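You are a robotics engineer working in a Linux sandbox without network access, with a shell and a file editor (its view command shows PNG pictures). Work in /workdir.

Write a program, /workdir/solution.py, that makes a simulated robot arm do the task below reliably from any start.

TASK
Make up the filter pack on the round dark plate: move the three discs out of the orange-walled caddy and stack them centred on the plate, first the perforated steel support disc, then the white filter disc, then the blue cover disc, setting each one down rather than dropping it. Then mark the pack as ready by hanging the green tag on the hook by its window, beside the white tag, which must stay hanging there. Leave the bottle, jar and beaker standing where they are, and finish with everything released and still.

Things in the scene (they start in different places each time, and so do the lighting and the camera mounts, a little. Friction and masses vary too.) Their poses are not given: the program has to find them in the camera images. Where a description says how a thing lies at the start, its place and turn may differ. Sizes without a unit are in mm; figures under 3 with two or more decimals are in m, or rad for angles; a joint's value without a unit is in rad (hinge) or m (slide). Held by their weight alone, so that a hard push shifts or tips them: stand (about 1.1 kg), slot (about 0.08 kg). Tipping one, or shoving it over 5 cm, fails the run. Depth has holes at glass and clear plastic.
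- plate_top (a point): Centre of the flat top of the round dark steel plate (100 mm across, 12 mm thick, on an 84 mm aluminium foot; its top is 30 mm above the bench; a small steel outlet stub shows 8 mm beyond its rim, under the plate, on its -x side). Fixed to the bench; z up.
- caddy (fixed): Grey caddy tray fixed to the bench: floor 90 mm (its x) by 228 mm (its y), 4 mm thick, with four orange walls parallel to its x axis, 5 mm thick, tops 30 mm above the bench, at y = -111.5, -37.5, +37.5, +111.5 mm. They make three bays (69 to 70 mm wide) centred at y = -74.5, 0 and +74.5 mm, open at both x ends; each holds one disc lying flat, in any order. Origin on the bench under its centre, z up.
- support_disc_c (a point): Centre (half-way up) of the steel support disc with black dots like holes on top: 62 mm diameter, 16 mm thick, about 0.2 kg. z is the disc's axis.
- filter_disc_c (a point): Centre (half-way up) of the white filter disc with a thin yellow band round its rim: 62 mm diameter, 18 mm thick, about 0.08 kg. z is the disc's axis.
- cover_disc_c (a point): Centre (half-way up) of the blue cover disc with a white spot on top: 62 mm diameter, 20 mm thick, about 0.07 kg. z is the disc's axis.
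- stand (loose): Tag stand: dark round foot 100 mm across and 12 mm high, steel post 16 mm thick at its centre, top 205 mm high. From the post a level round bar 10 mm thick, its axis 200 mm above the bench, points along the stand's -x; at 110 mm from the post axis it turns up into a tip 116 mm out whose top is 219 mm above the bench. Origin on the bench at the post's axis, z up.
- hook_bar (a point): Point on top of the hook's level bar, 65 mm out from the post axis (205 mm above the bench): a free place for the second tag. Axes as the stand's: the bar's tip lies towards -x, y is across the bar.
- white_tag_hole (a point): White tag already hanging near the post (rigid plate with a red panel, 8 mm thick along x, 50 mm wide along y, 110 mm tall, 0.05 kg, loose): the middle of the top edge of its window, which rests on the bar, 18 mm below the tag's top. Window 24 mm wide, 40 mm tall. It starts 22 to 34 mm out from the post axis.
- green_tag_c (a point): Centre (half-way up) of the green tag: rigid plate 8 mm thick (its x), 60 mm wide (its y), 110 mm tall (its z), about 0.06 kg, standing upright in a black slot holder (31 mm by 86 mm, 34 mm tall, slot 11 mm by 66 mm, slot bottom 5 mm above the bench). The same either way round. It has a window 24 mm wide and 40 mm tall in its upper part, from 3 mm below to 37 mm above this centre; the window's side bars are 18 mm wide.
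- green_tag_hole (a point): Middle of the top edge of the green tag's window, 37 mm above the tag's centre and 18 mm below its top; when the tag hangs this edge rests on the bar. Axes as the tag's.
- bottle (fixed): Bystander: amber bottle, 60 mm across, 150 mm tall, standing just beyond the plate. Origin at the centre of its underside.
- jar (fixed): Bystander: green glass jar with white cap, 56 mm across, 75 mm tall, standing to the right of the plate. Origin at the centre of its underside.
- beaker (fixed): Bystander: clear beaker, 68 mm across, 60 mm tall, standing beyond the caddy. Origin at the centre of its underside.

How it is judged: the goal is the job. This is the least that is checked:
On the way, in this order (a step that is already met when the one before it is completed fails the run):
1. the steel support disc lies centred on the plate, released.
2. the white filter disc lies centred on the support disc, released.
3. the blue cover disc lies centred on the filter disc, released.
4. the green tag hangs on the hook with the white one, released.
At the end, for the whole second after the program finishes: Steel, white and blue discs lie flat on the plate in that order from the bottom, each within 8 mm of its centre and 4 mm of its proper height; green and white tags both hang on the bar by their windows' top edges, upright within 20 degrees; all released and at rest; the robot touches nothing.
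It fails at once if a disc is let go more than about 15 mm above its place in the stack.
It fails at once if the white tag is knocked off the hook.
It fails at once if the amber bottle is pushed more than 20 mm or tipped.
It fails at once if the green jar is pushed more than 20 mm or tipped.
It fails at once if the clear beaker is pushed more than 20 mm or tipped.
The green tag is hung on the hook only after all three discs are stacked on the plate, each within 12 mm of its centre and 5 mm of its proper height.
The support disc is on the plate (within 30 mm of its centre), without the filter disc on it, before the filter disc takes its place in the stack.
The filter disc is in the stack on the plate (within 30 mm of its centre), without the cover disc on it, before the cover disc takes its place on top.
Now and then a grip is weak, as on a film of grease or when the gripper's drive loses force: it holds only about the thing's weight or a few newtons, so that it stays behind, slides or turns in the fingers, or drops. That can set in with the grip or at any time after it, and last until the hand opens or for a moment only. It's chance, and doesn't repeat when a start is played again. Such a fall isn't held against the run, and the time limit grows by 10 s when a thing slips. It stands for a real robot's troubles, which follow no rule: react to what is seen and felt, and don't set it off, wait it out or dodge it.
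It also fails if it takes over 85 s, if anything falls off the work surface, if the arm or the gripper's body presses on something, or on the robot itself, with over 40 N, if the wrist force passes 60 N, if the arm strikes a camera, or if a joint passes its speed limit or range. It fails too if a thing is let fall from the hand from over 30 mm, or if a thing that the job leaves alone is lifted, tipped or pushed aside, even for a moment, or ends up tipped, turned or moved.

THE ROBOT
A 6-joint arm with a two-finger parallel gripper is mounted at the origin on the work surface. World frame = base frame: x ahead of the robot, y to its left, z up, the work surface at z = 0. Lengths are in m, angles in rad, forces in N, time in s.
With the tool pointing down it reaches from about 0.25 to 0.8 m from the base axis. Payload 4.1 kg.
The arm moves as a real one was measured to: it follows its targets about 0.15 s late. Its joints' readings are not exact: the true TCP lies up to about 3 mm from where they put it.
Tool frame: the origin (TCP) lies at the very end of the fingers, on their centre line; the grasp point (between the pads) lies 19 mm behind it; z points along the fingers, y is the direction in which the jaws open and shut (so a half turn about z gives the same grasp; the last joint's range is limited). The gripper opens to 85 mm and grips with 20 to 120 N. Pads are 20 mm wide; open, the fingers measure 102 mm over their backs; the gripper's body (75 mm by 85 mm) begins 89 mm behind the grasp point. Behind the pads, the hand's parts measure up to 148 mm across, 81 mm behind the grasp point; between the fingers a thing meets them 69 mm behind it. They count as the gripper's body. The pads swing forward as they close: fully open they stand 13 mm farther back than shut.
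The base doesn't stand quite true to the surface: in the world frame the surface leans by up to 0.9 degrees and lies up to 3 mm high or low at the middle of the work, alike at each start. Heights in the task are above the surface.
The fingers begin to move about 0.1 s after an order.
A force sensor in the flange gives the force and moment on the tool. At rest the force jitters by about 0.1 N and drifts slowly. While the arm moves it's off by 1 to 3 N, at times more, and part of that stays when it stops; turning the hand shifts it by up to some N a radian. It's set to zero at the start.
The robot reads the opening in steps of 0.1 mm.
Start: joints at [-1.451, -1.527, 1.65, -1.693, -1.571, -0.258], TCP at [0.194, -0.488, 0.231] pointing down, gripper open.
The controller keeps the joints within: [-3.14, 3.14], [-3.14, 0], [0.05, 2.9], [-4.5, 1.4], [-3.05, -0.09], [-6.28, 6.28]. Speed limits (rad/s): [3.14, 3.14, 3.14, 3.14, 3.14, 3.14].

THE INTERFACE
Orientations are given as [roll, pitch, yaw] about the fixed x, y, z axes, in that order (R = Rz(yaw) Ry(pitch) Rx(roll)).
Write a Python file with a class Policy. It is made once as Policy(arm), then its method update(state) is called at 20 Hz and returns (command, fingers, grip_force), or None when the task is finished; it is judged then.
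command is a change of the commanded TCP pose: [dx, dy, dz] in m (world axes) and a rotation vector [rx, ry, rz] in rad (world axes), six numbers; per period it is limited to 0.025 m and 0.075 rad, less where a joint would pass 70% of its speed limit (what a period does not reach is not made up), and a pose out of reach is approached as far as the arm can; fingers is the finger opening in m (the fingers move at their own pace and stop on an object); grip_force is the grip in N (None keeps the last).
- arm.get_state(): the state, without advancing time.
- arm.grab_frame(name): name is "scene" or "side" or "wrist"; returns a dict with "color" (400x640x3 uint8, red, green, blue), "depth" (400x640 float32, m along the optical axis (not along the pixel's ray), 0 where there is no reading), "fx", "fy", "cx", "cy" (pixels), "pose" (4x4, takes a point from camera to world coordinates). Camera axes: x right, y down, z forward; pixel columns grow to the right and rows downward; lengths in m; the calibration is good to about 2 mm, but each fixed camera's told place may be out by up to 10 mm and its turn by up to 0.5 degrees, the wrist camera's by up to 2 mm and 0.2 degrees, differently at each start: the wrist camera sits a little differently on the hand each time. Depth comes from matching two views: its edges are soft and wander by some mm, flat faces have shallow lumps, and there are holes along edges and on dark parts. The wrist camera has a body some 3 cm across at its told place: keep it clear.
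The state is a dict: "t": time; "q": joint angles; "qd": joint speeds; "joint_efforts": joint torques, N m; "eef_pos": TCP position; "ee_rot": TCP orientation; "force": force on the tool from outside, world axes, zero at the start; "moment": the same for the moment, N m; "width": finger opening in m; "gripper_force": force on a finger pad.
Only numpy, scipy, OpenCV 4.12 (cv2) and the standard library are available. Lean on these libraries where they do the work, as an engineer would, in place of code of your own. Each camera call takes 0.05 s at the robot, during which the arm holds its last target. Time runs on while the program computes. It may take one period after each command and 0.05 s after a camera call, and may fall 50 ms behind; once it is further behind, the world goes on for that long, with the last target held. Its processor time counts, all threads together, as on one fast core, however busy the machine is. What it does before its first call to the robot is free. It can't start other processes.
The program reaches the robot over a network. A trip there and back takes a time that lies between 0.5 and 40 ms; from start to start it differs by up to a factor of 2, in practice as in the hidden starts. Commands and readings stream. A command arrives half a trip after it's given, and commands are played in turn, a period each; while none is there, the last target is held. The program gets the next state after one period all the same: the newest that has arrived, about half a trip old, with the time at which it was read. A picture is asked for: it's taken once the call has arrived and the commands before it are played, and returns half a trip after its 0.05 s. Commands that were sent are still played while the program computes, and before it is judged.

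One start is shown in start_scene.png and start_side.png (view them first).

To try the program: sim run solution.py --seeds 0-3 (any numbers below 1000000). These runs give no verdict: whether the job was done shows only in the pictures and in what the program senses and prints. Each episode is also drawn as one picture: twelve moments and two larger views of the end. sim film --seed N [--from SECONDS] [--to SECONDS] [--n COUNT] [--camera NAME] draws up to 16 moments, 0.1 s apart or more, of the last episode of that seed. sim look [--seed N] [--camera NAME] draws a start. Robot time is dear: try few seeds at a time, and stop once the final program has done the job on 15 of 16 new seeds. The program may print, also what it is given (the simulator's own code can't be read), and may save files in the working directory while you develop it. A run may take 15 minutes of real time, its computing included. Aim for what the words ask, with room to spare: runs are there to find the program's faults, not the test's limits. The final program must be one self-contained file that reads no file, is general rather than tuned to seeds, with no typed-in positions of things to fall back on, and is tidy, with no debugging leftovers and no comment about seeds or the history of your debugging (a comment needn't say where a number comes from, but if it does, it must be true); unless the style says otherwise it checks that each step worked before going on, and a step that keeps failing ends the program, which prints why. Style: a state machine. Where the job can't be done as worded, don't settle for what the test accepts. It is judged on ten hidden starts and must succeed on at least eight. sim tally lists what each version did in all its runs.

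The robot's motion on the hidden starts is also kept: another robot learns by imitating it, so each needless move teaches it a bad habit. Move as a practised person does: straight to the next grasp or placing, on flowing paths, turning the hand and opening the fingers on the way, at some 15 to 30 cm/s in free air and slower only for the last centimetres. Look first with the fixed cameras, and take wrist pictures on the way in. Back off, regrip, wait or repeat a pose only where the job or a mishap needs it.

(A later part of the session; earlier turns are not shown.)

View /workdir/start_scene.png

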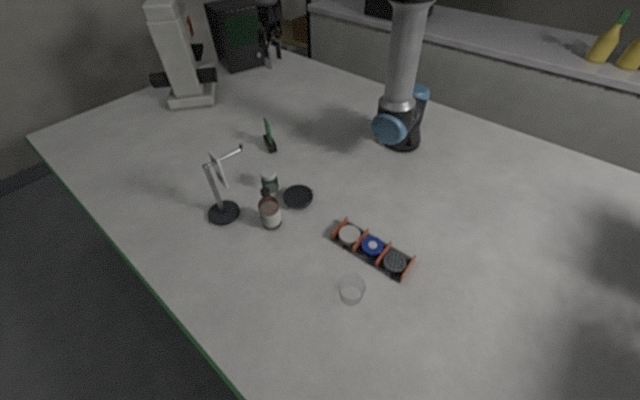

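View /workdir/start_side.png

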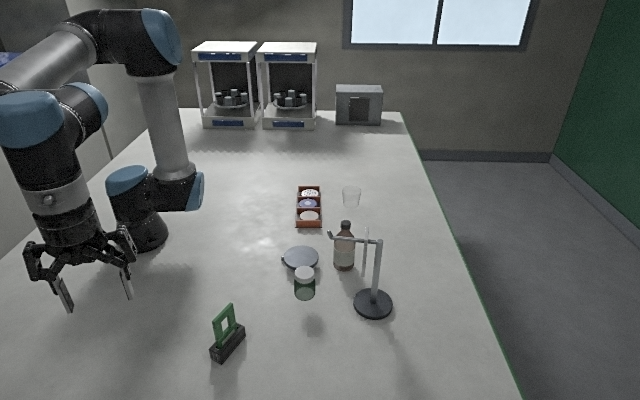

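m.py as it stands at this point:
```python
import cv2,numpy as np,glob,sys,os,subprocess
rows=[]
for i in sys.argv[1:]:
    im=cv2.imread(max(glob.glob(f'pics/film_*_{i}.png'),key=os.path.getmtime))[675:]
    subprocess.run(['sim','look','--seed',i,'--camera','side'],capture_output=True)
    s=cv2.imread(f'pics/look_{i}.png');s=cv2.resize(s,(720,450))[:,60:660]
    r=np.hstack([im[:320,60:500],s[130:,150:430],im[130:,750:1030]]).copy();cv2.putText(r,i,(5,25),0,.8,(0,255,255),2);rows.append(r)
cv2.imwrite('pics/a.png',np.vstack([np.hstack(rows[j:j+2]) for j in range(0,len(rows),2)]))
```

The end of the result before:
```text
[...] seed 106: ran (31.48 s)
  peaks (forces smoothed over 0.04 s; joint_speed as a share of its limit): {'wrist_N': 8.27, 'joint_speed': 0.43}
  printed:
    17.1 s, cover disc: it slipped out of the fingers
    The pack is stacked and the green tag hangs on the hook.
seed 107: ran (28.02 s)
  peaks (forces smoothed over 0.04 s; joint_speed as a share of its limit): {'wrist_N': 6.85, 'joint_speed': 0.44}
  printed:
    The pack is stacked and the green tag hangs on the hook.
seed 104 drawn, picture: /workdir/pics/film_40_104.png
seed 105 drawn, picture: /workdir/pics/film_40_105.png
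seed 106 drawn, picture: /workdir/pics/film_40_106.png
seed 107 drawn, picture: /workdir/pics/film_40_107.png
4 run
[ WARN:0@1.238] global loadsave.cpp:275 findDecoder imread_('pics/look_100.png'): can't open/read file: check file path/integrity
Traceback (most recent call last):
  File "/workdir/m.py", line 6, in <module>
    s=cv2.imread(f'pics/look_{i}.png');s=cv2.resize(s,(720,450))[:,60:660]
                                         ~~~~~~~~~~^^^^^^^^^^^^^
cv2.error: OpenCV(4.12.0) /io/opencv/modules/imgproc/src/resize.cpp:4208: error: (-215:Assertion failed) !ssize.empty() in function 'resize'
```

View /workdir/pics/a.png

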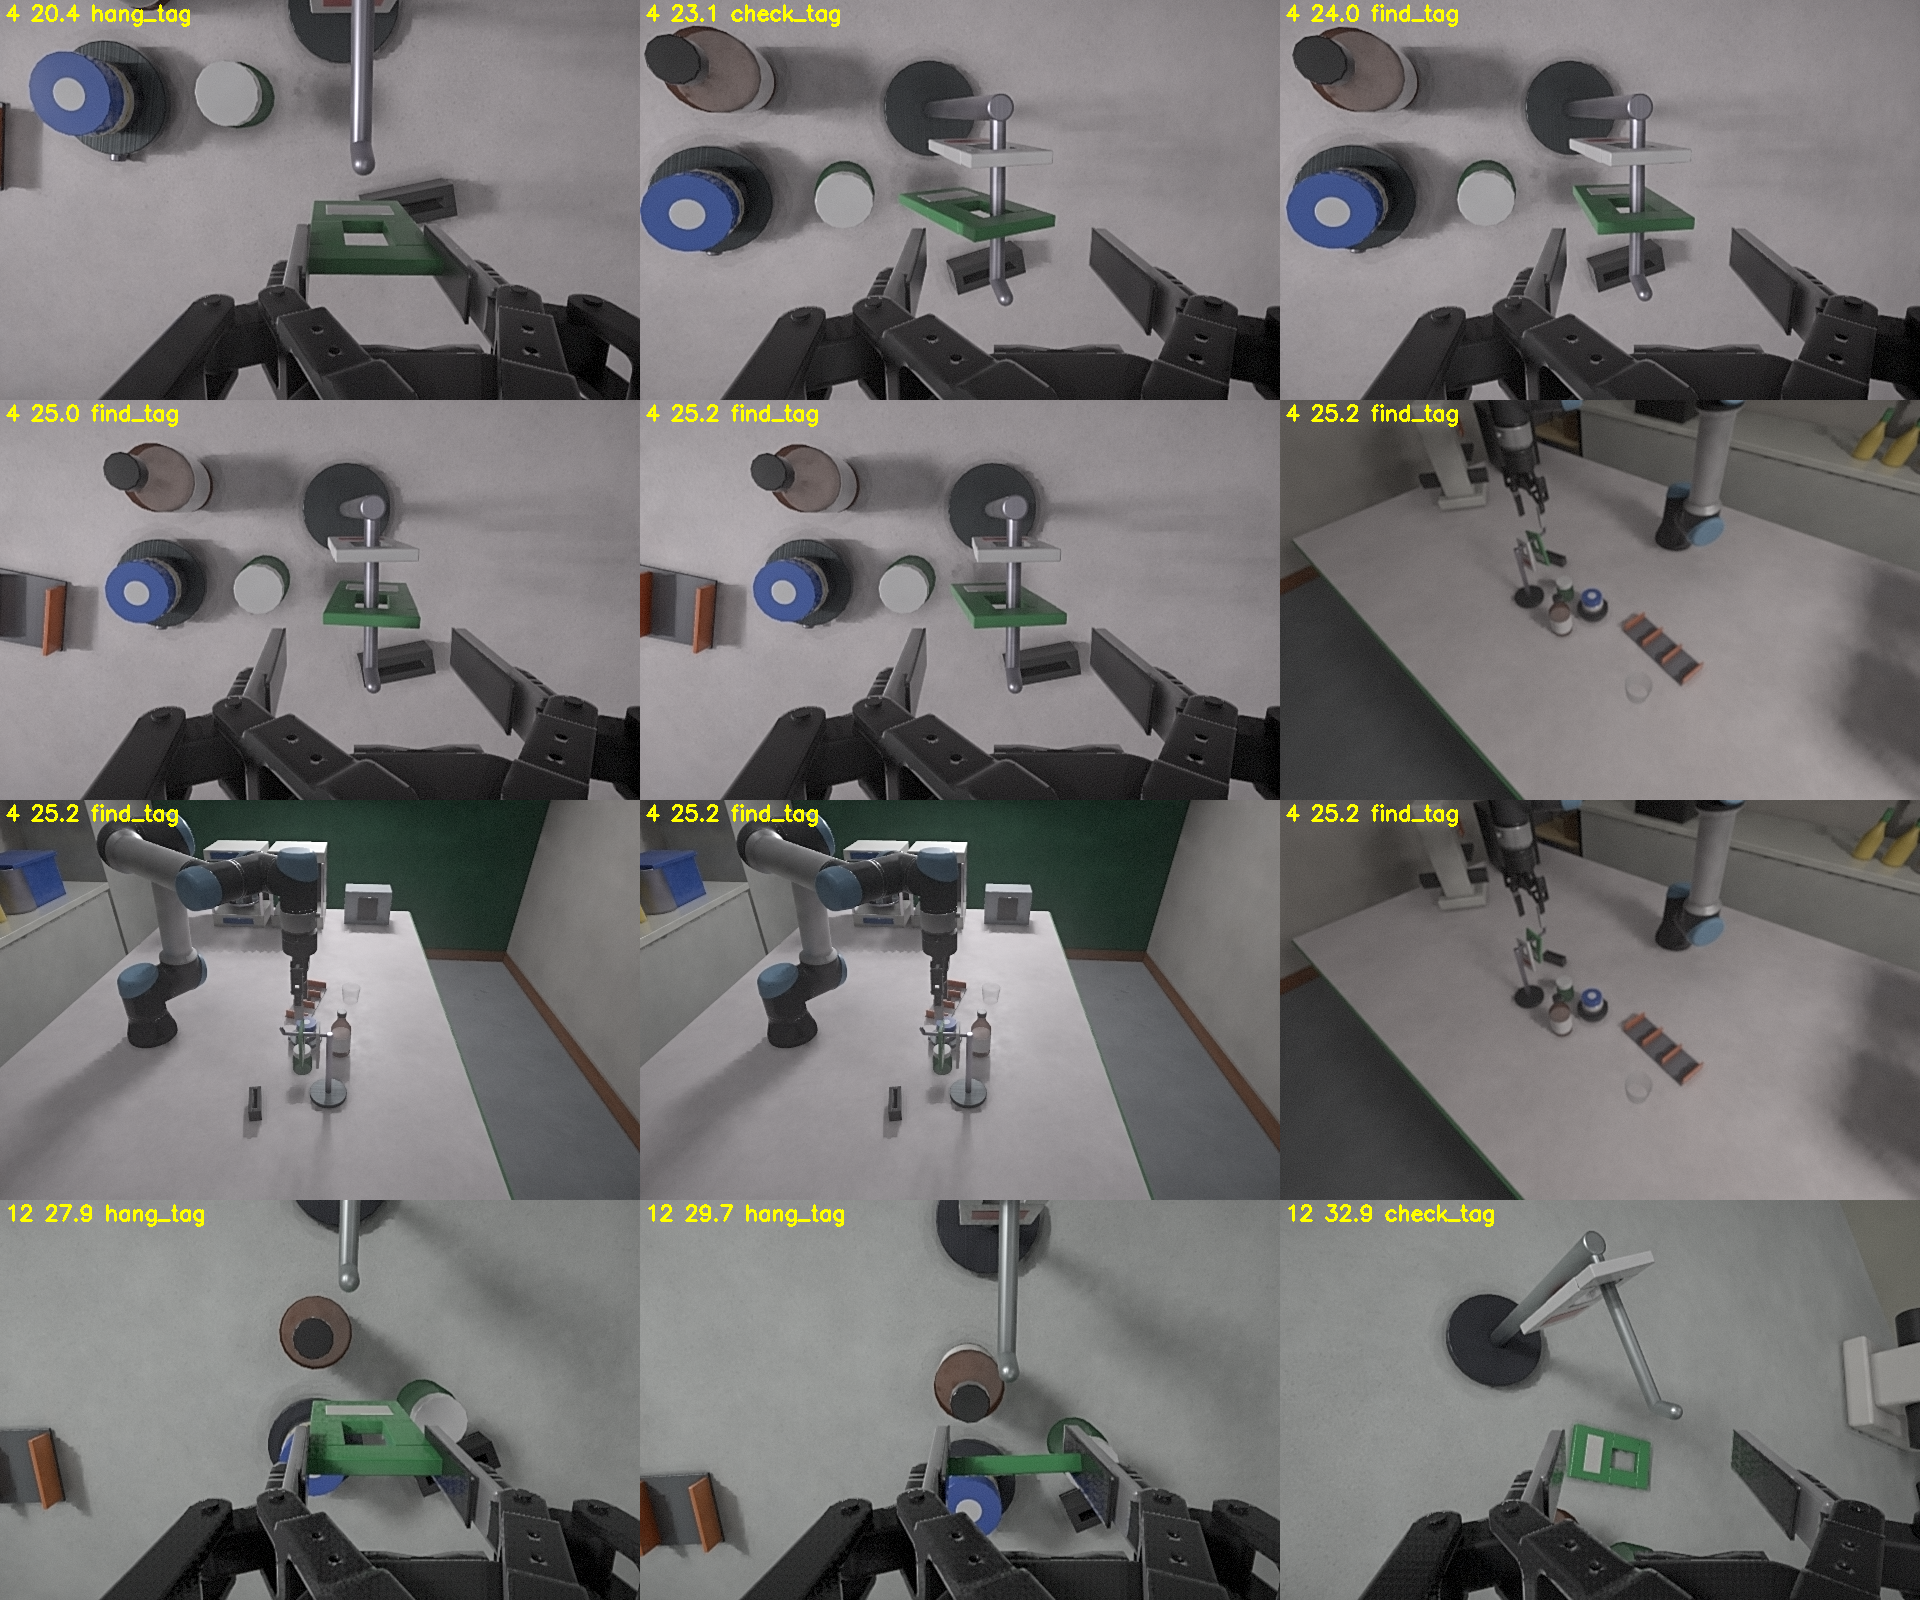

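```bash
cd /workdir; sed -i "s/    subprocess.run(\(.*\))$/    p=subprocess.run(\1).stdout.decode().split()[-1]/; s/cv2.imread(f'pics\/look_{i}.png')/cv2.imread(p)/; s/pics\/a.png/pics\/ends.png/" m.py; python3 m.py $(seq 100 107)
```

View /workdir/pics/ends.png

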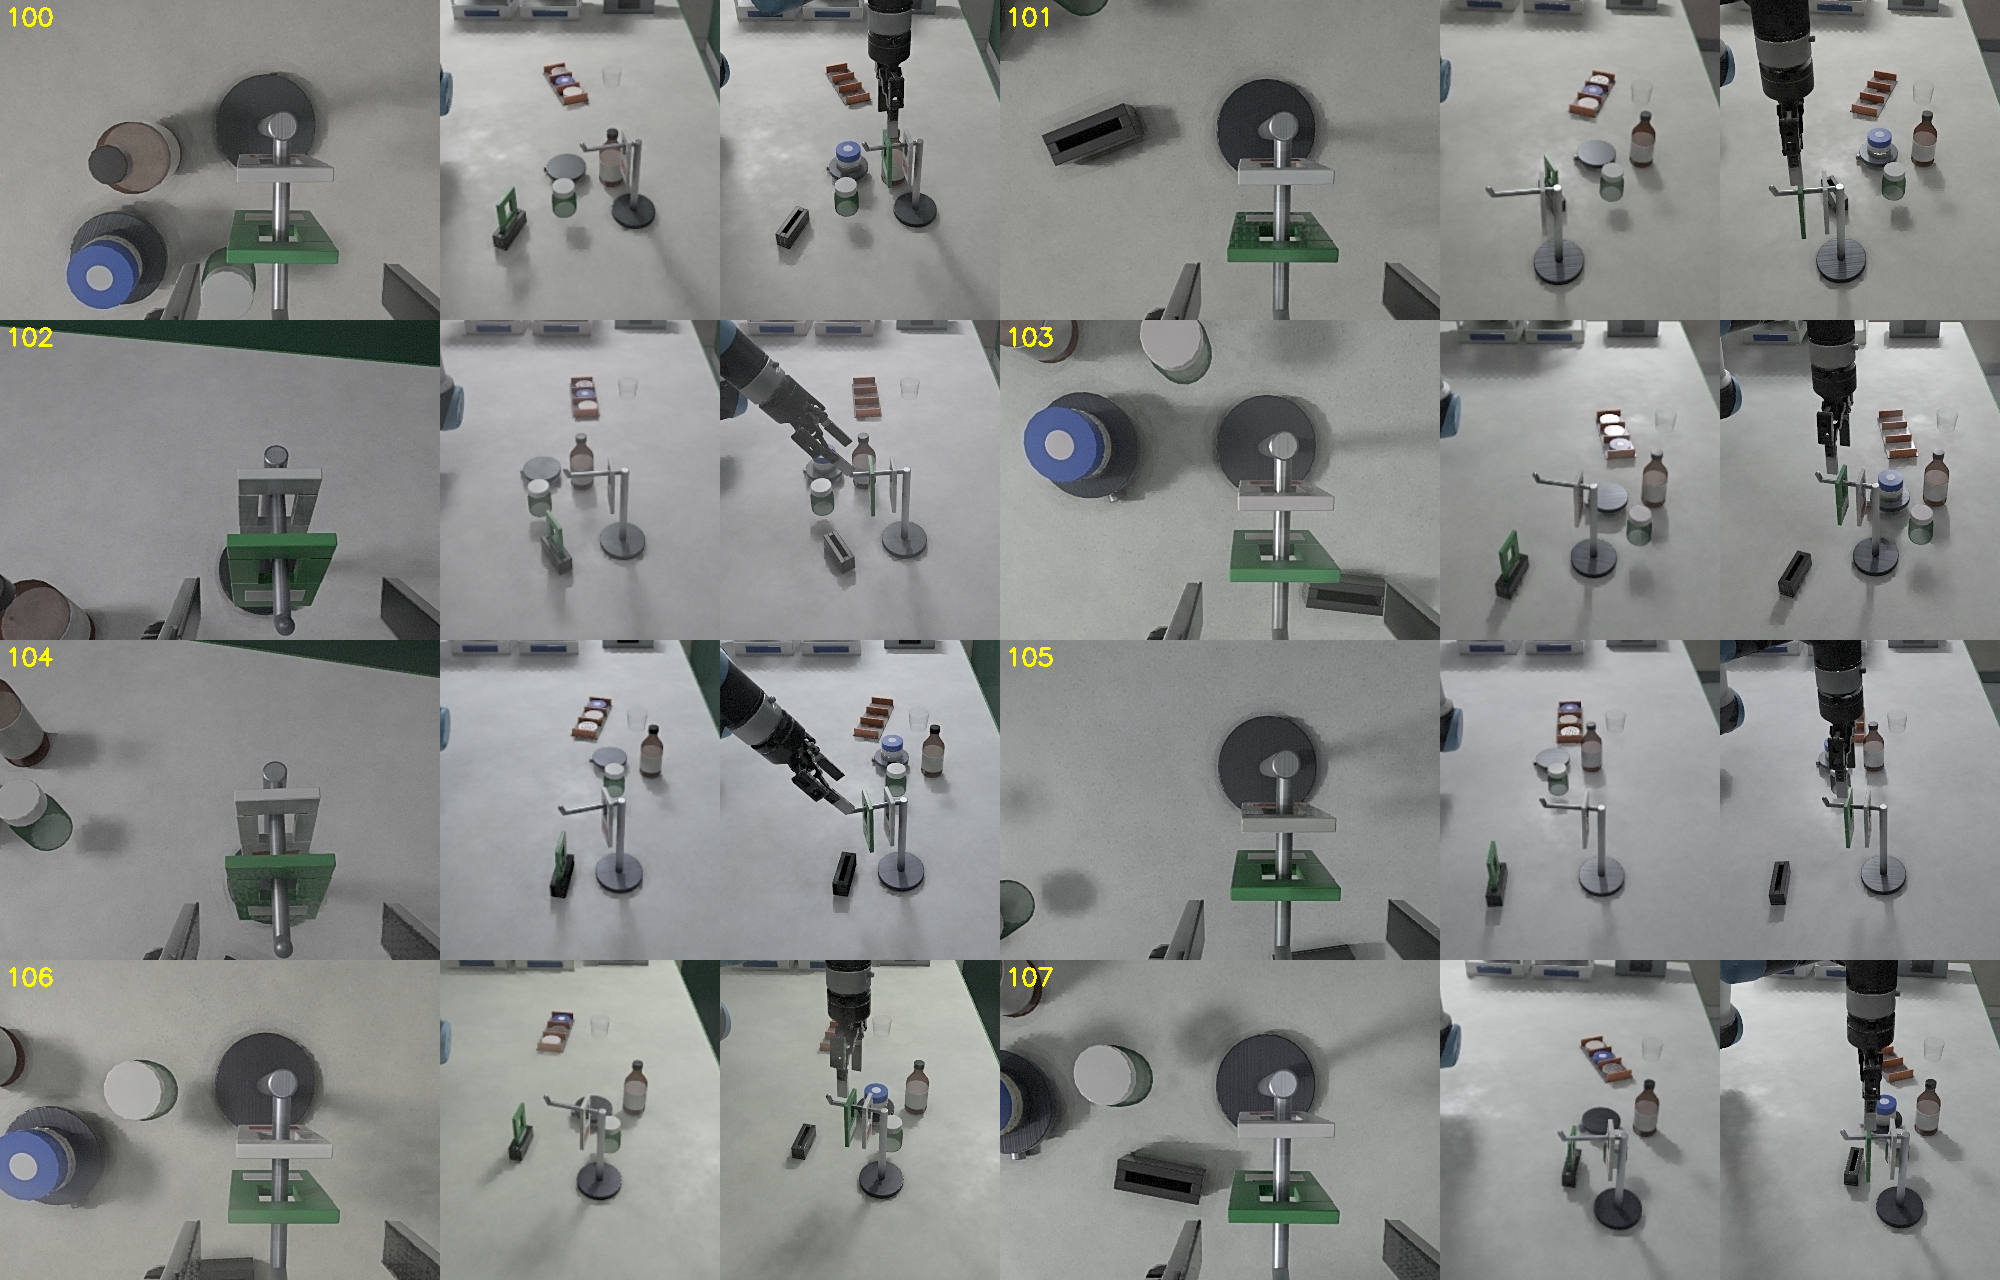

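```bash
cd /workdir; (sim run solution.py --seeds 108-111; sim run solution.py --seeds 112-115) | grep -v drawn; python3 m.py $(seq 108 115)
```

View /workdir/pics/ends.png

```text
seed 108: ran (27.71 s)
  peaks (forces smoothed over 0.04 s; joint_speed as a share of its limit): {'wrist_N': 10.94, 'joint_speed': 0.47}
  printed:
    9.8 s, filter disc: it slipped out of the fingers
    The pack is stacked and the green tag hangs on the hook.
seed 109: ran (31.12 s)
  peaks (forces smoothed over 0.04 s; joint_speed as a share of its limit): {'wrist_N': 58.62, 'joint_speed': 0.51}
  printed:
    20.4 s, green tag: the hand bumped into something
    The pack is stacked and the green tag hangs on the hook.
seed 110: ran (30.17 s)
  peaks (forces smoothed over 0.04 s; joint_speed as a share of its limit): {'wrist_N': 7.32, 'joint_speed': 0.32}
  printed:
    15.8 s, cover disc: it slipped out of the fingers
    The pack is stacked and the green tag hangs on the hook.
seed 111: ran (25.72 s)
  peaks (forces smoothed over 0.04 s; joint_speed as a share of its limit): {'wrist_N': 10.7, 'joint_speed': 0.5}
  printed:
    The pack is stacked and the green tag hangs on the hook.
4 run
seed 112: ran (29.61 s)
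  peaks (forces smoothed over 0.04 s; joint_speed as a share of its limit): {'wrist_N': 11.18, 'joint_speed': 0.47}
  printed:
    10.1 s, filter disc: it slipped out of the fingers
    The pack is stacked and the green tag hangs on the hook.
seed 113: ran (29.54 s)
  peaks (forces smoothed over 0.04 s; joint_speed as a share of its limit): {'wrist_N': 11.59, 'joint_speed': 0.45}
  printed:
    The pack is stacked and the green tag hangs on the hook.
seed 114: ran (30.79 s)
  peaks (forces smoothed over 0.04 s; joint_speed as a share of its limit): {'wrist_N': 14.23, 'joint_speed': 0.46}
  printed:
    16.6 s, cover disc: it slipped out of the fingers
    The pack is stacked and the green tag hangs on the hook.
seed 115: ran (26.99 s)
  peaks (forces smoothed over 0.04 s; joint_speed as a share of its limit): {'wrist_N': 8.75, 'joint_speed': 0.45}
  printed:
    The pack is stacked and the green tag hangs on the hook.
4 run
```

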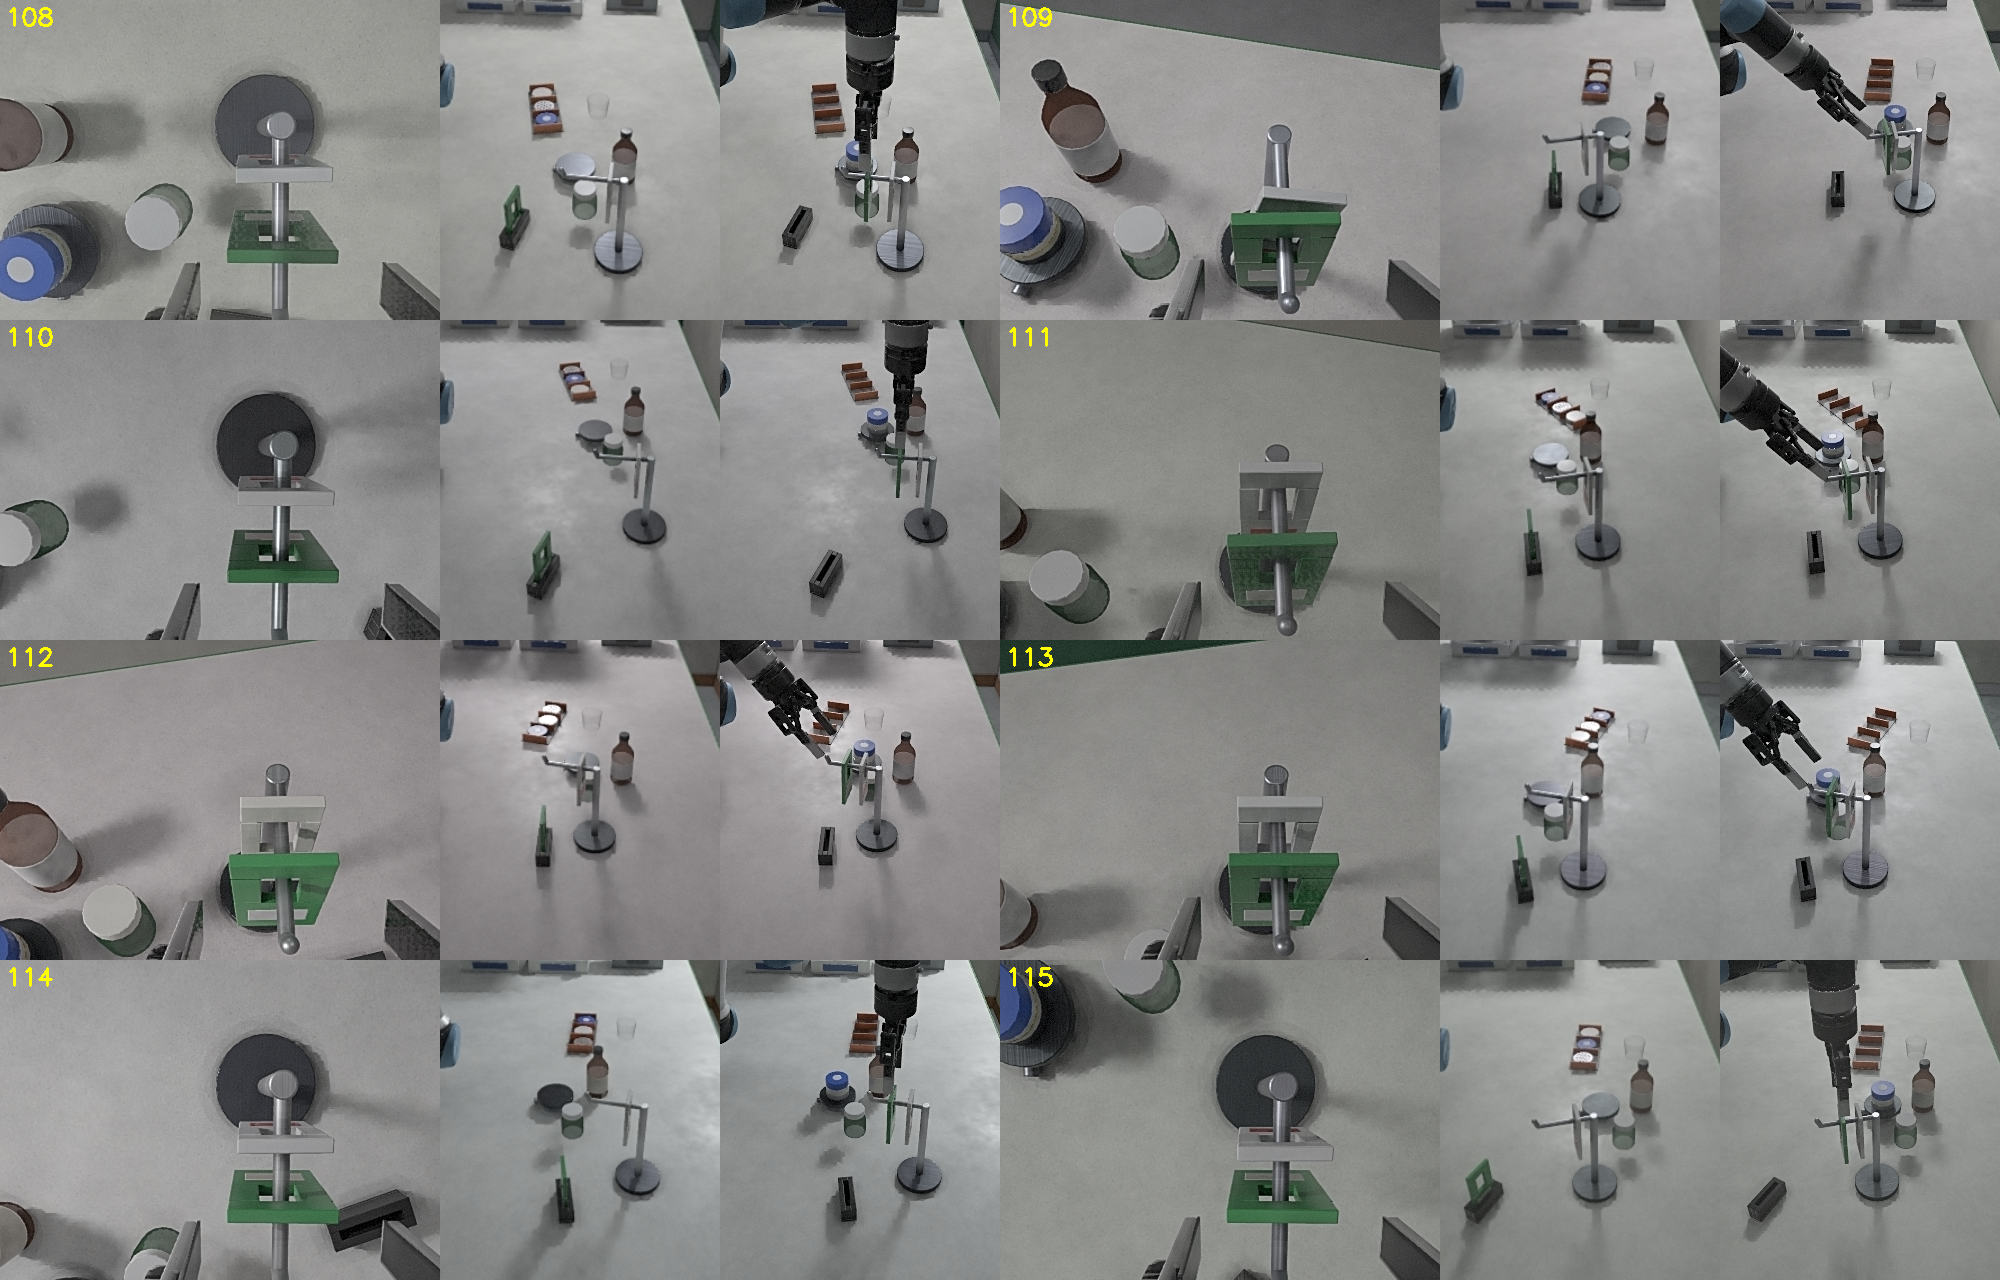

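```bash
cd /workdir; cp $(sim film --seed 109 --from 18.6 --to 20.8 --n 12 --camera side | awk '{print $NF}') pics/x1.png; cp $(sim film --seed 109 --from 18.6 --to 20.8 --n 12 --camera wrist | awk '{print $NF}') pics/x2.png; python3 -c "
import cv2,numpy as np
cv2.imwrite('pics/x.png',cv2.resize(np.vstack([cv2.imread('pics/x1.png'),cv2.imread('pics/x2.png')]),None,fx=1.5,fy=1.5))"
```

View /workdir/pics/x.png

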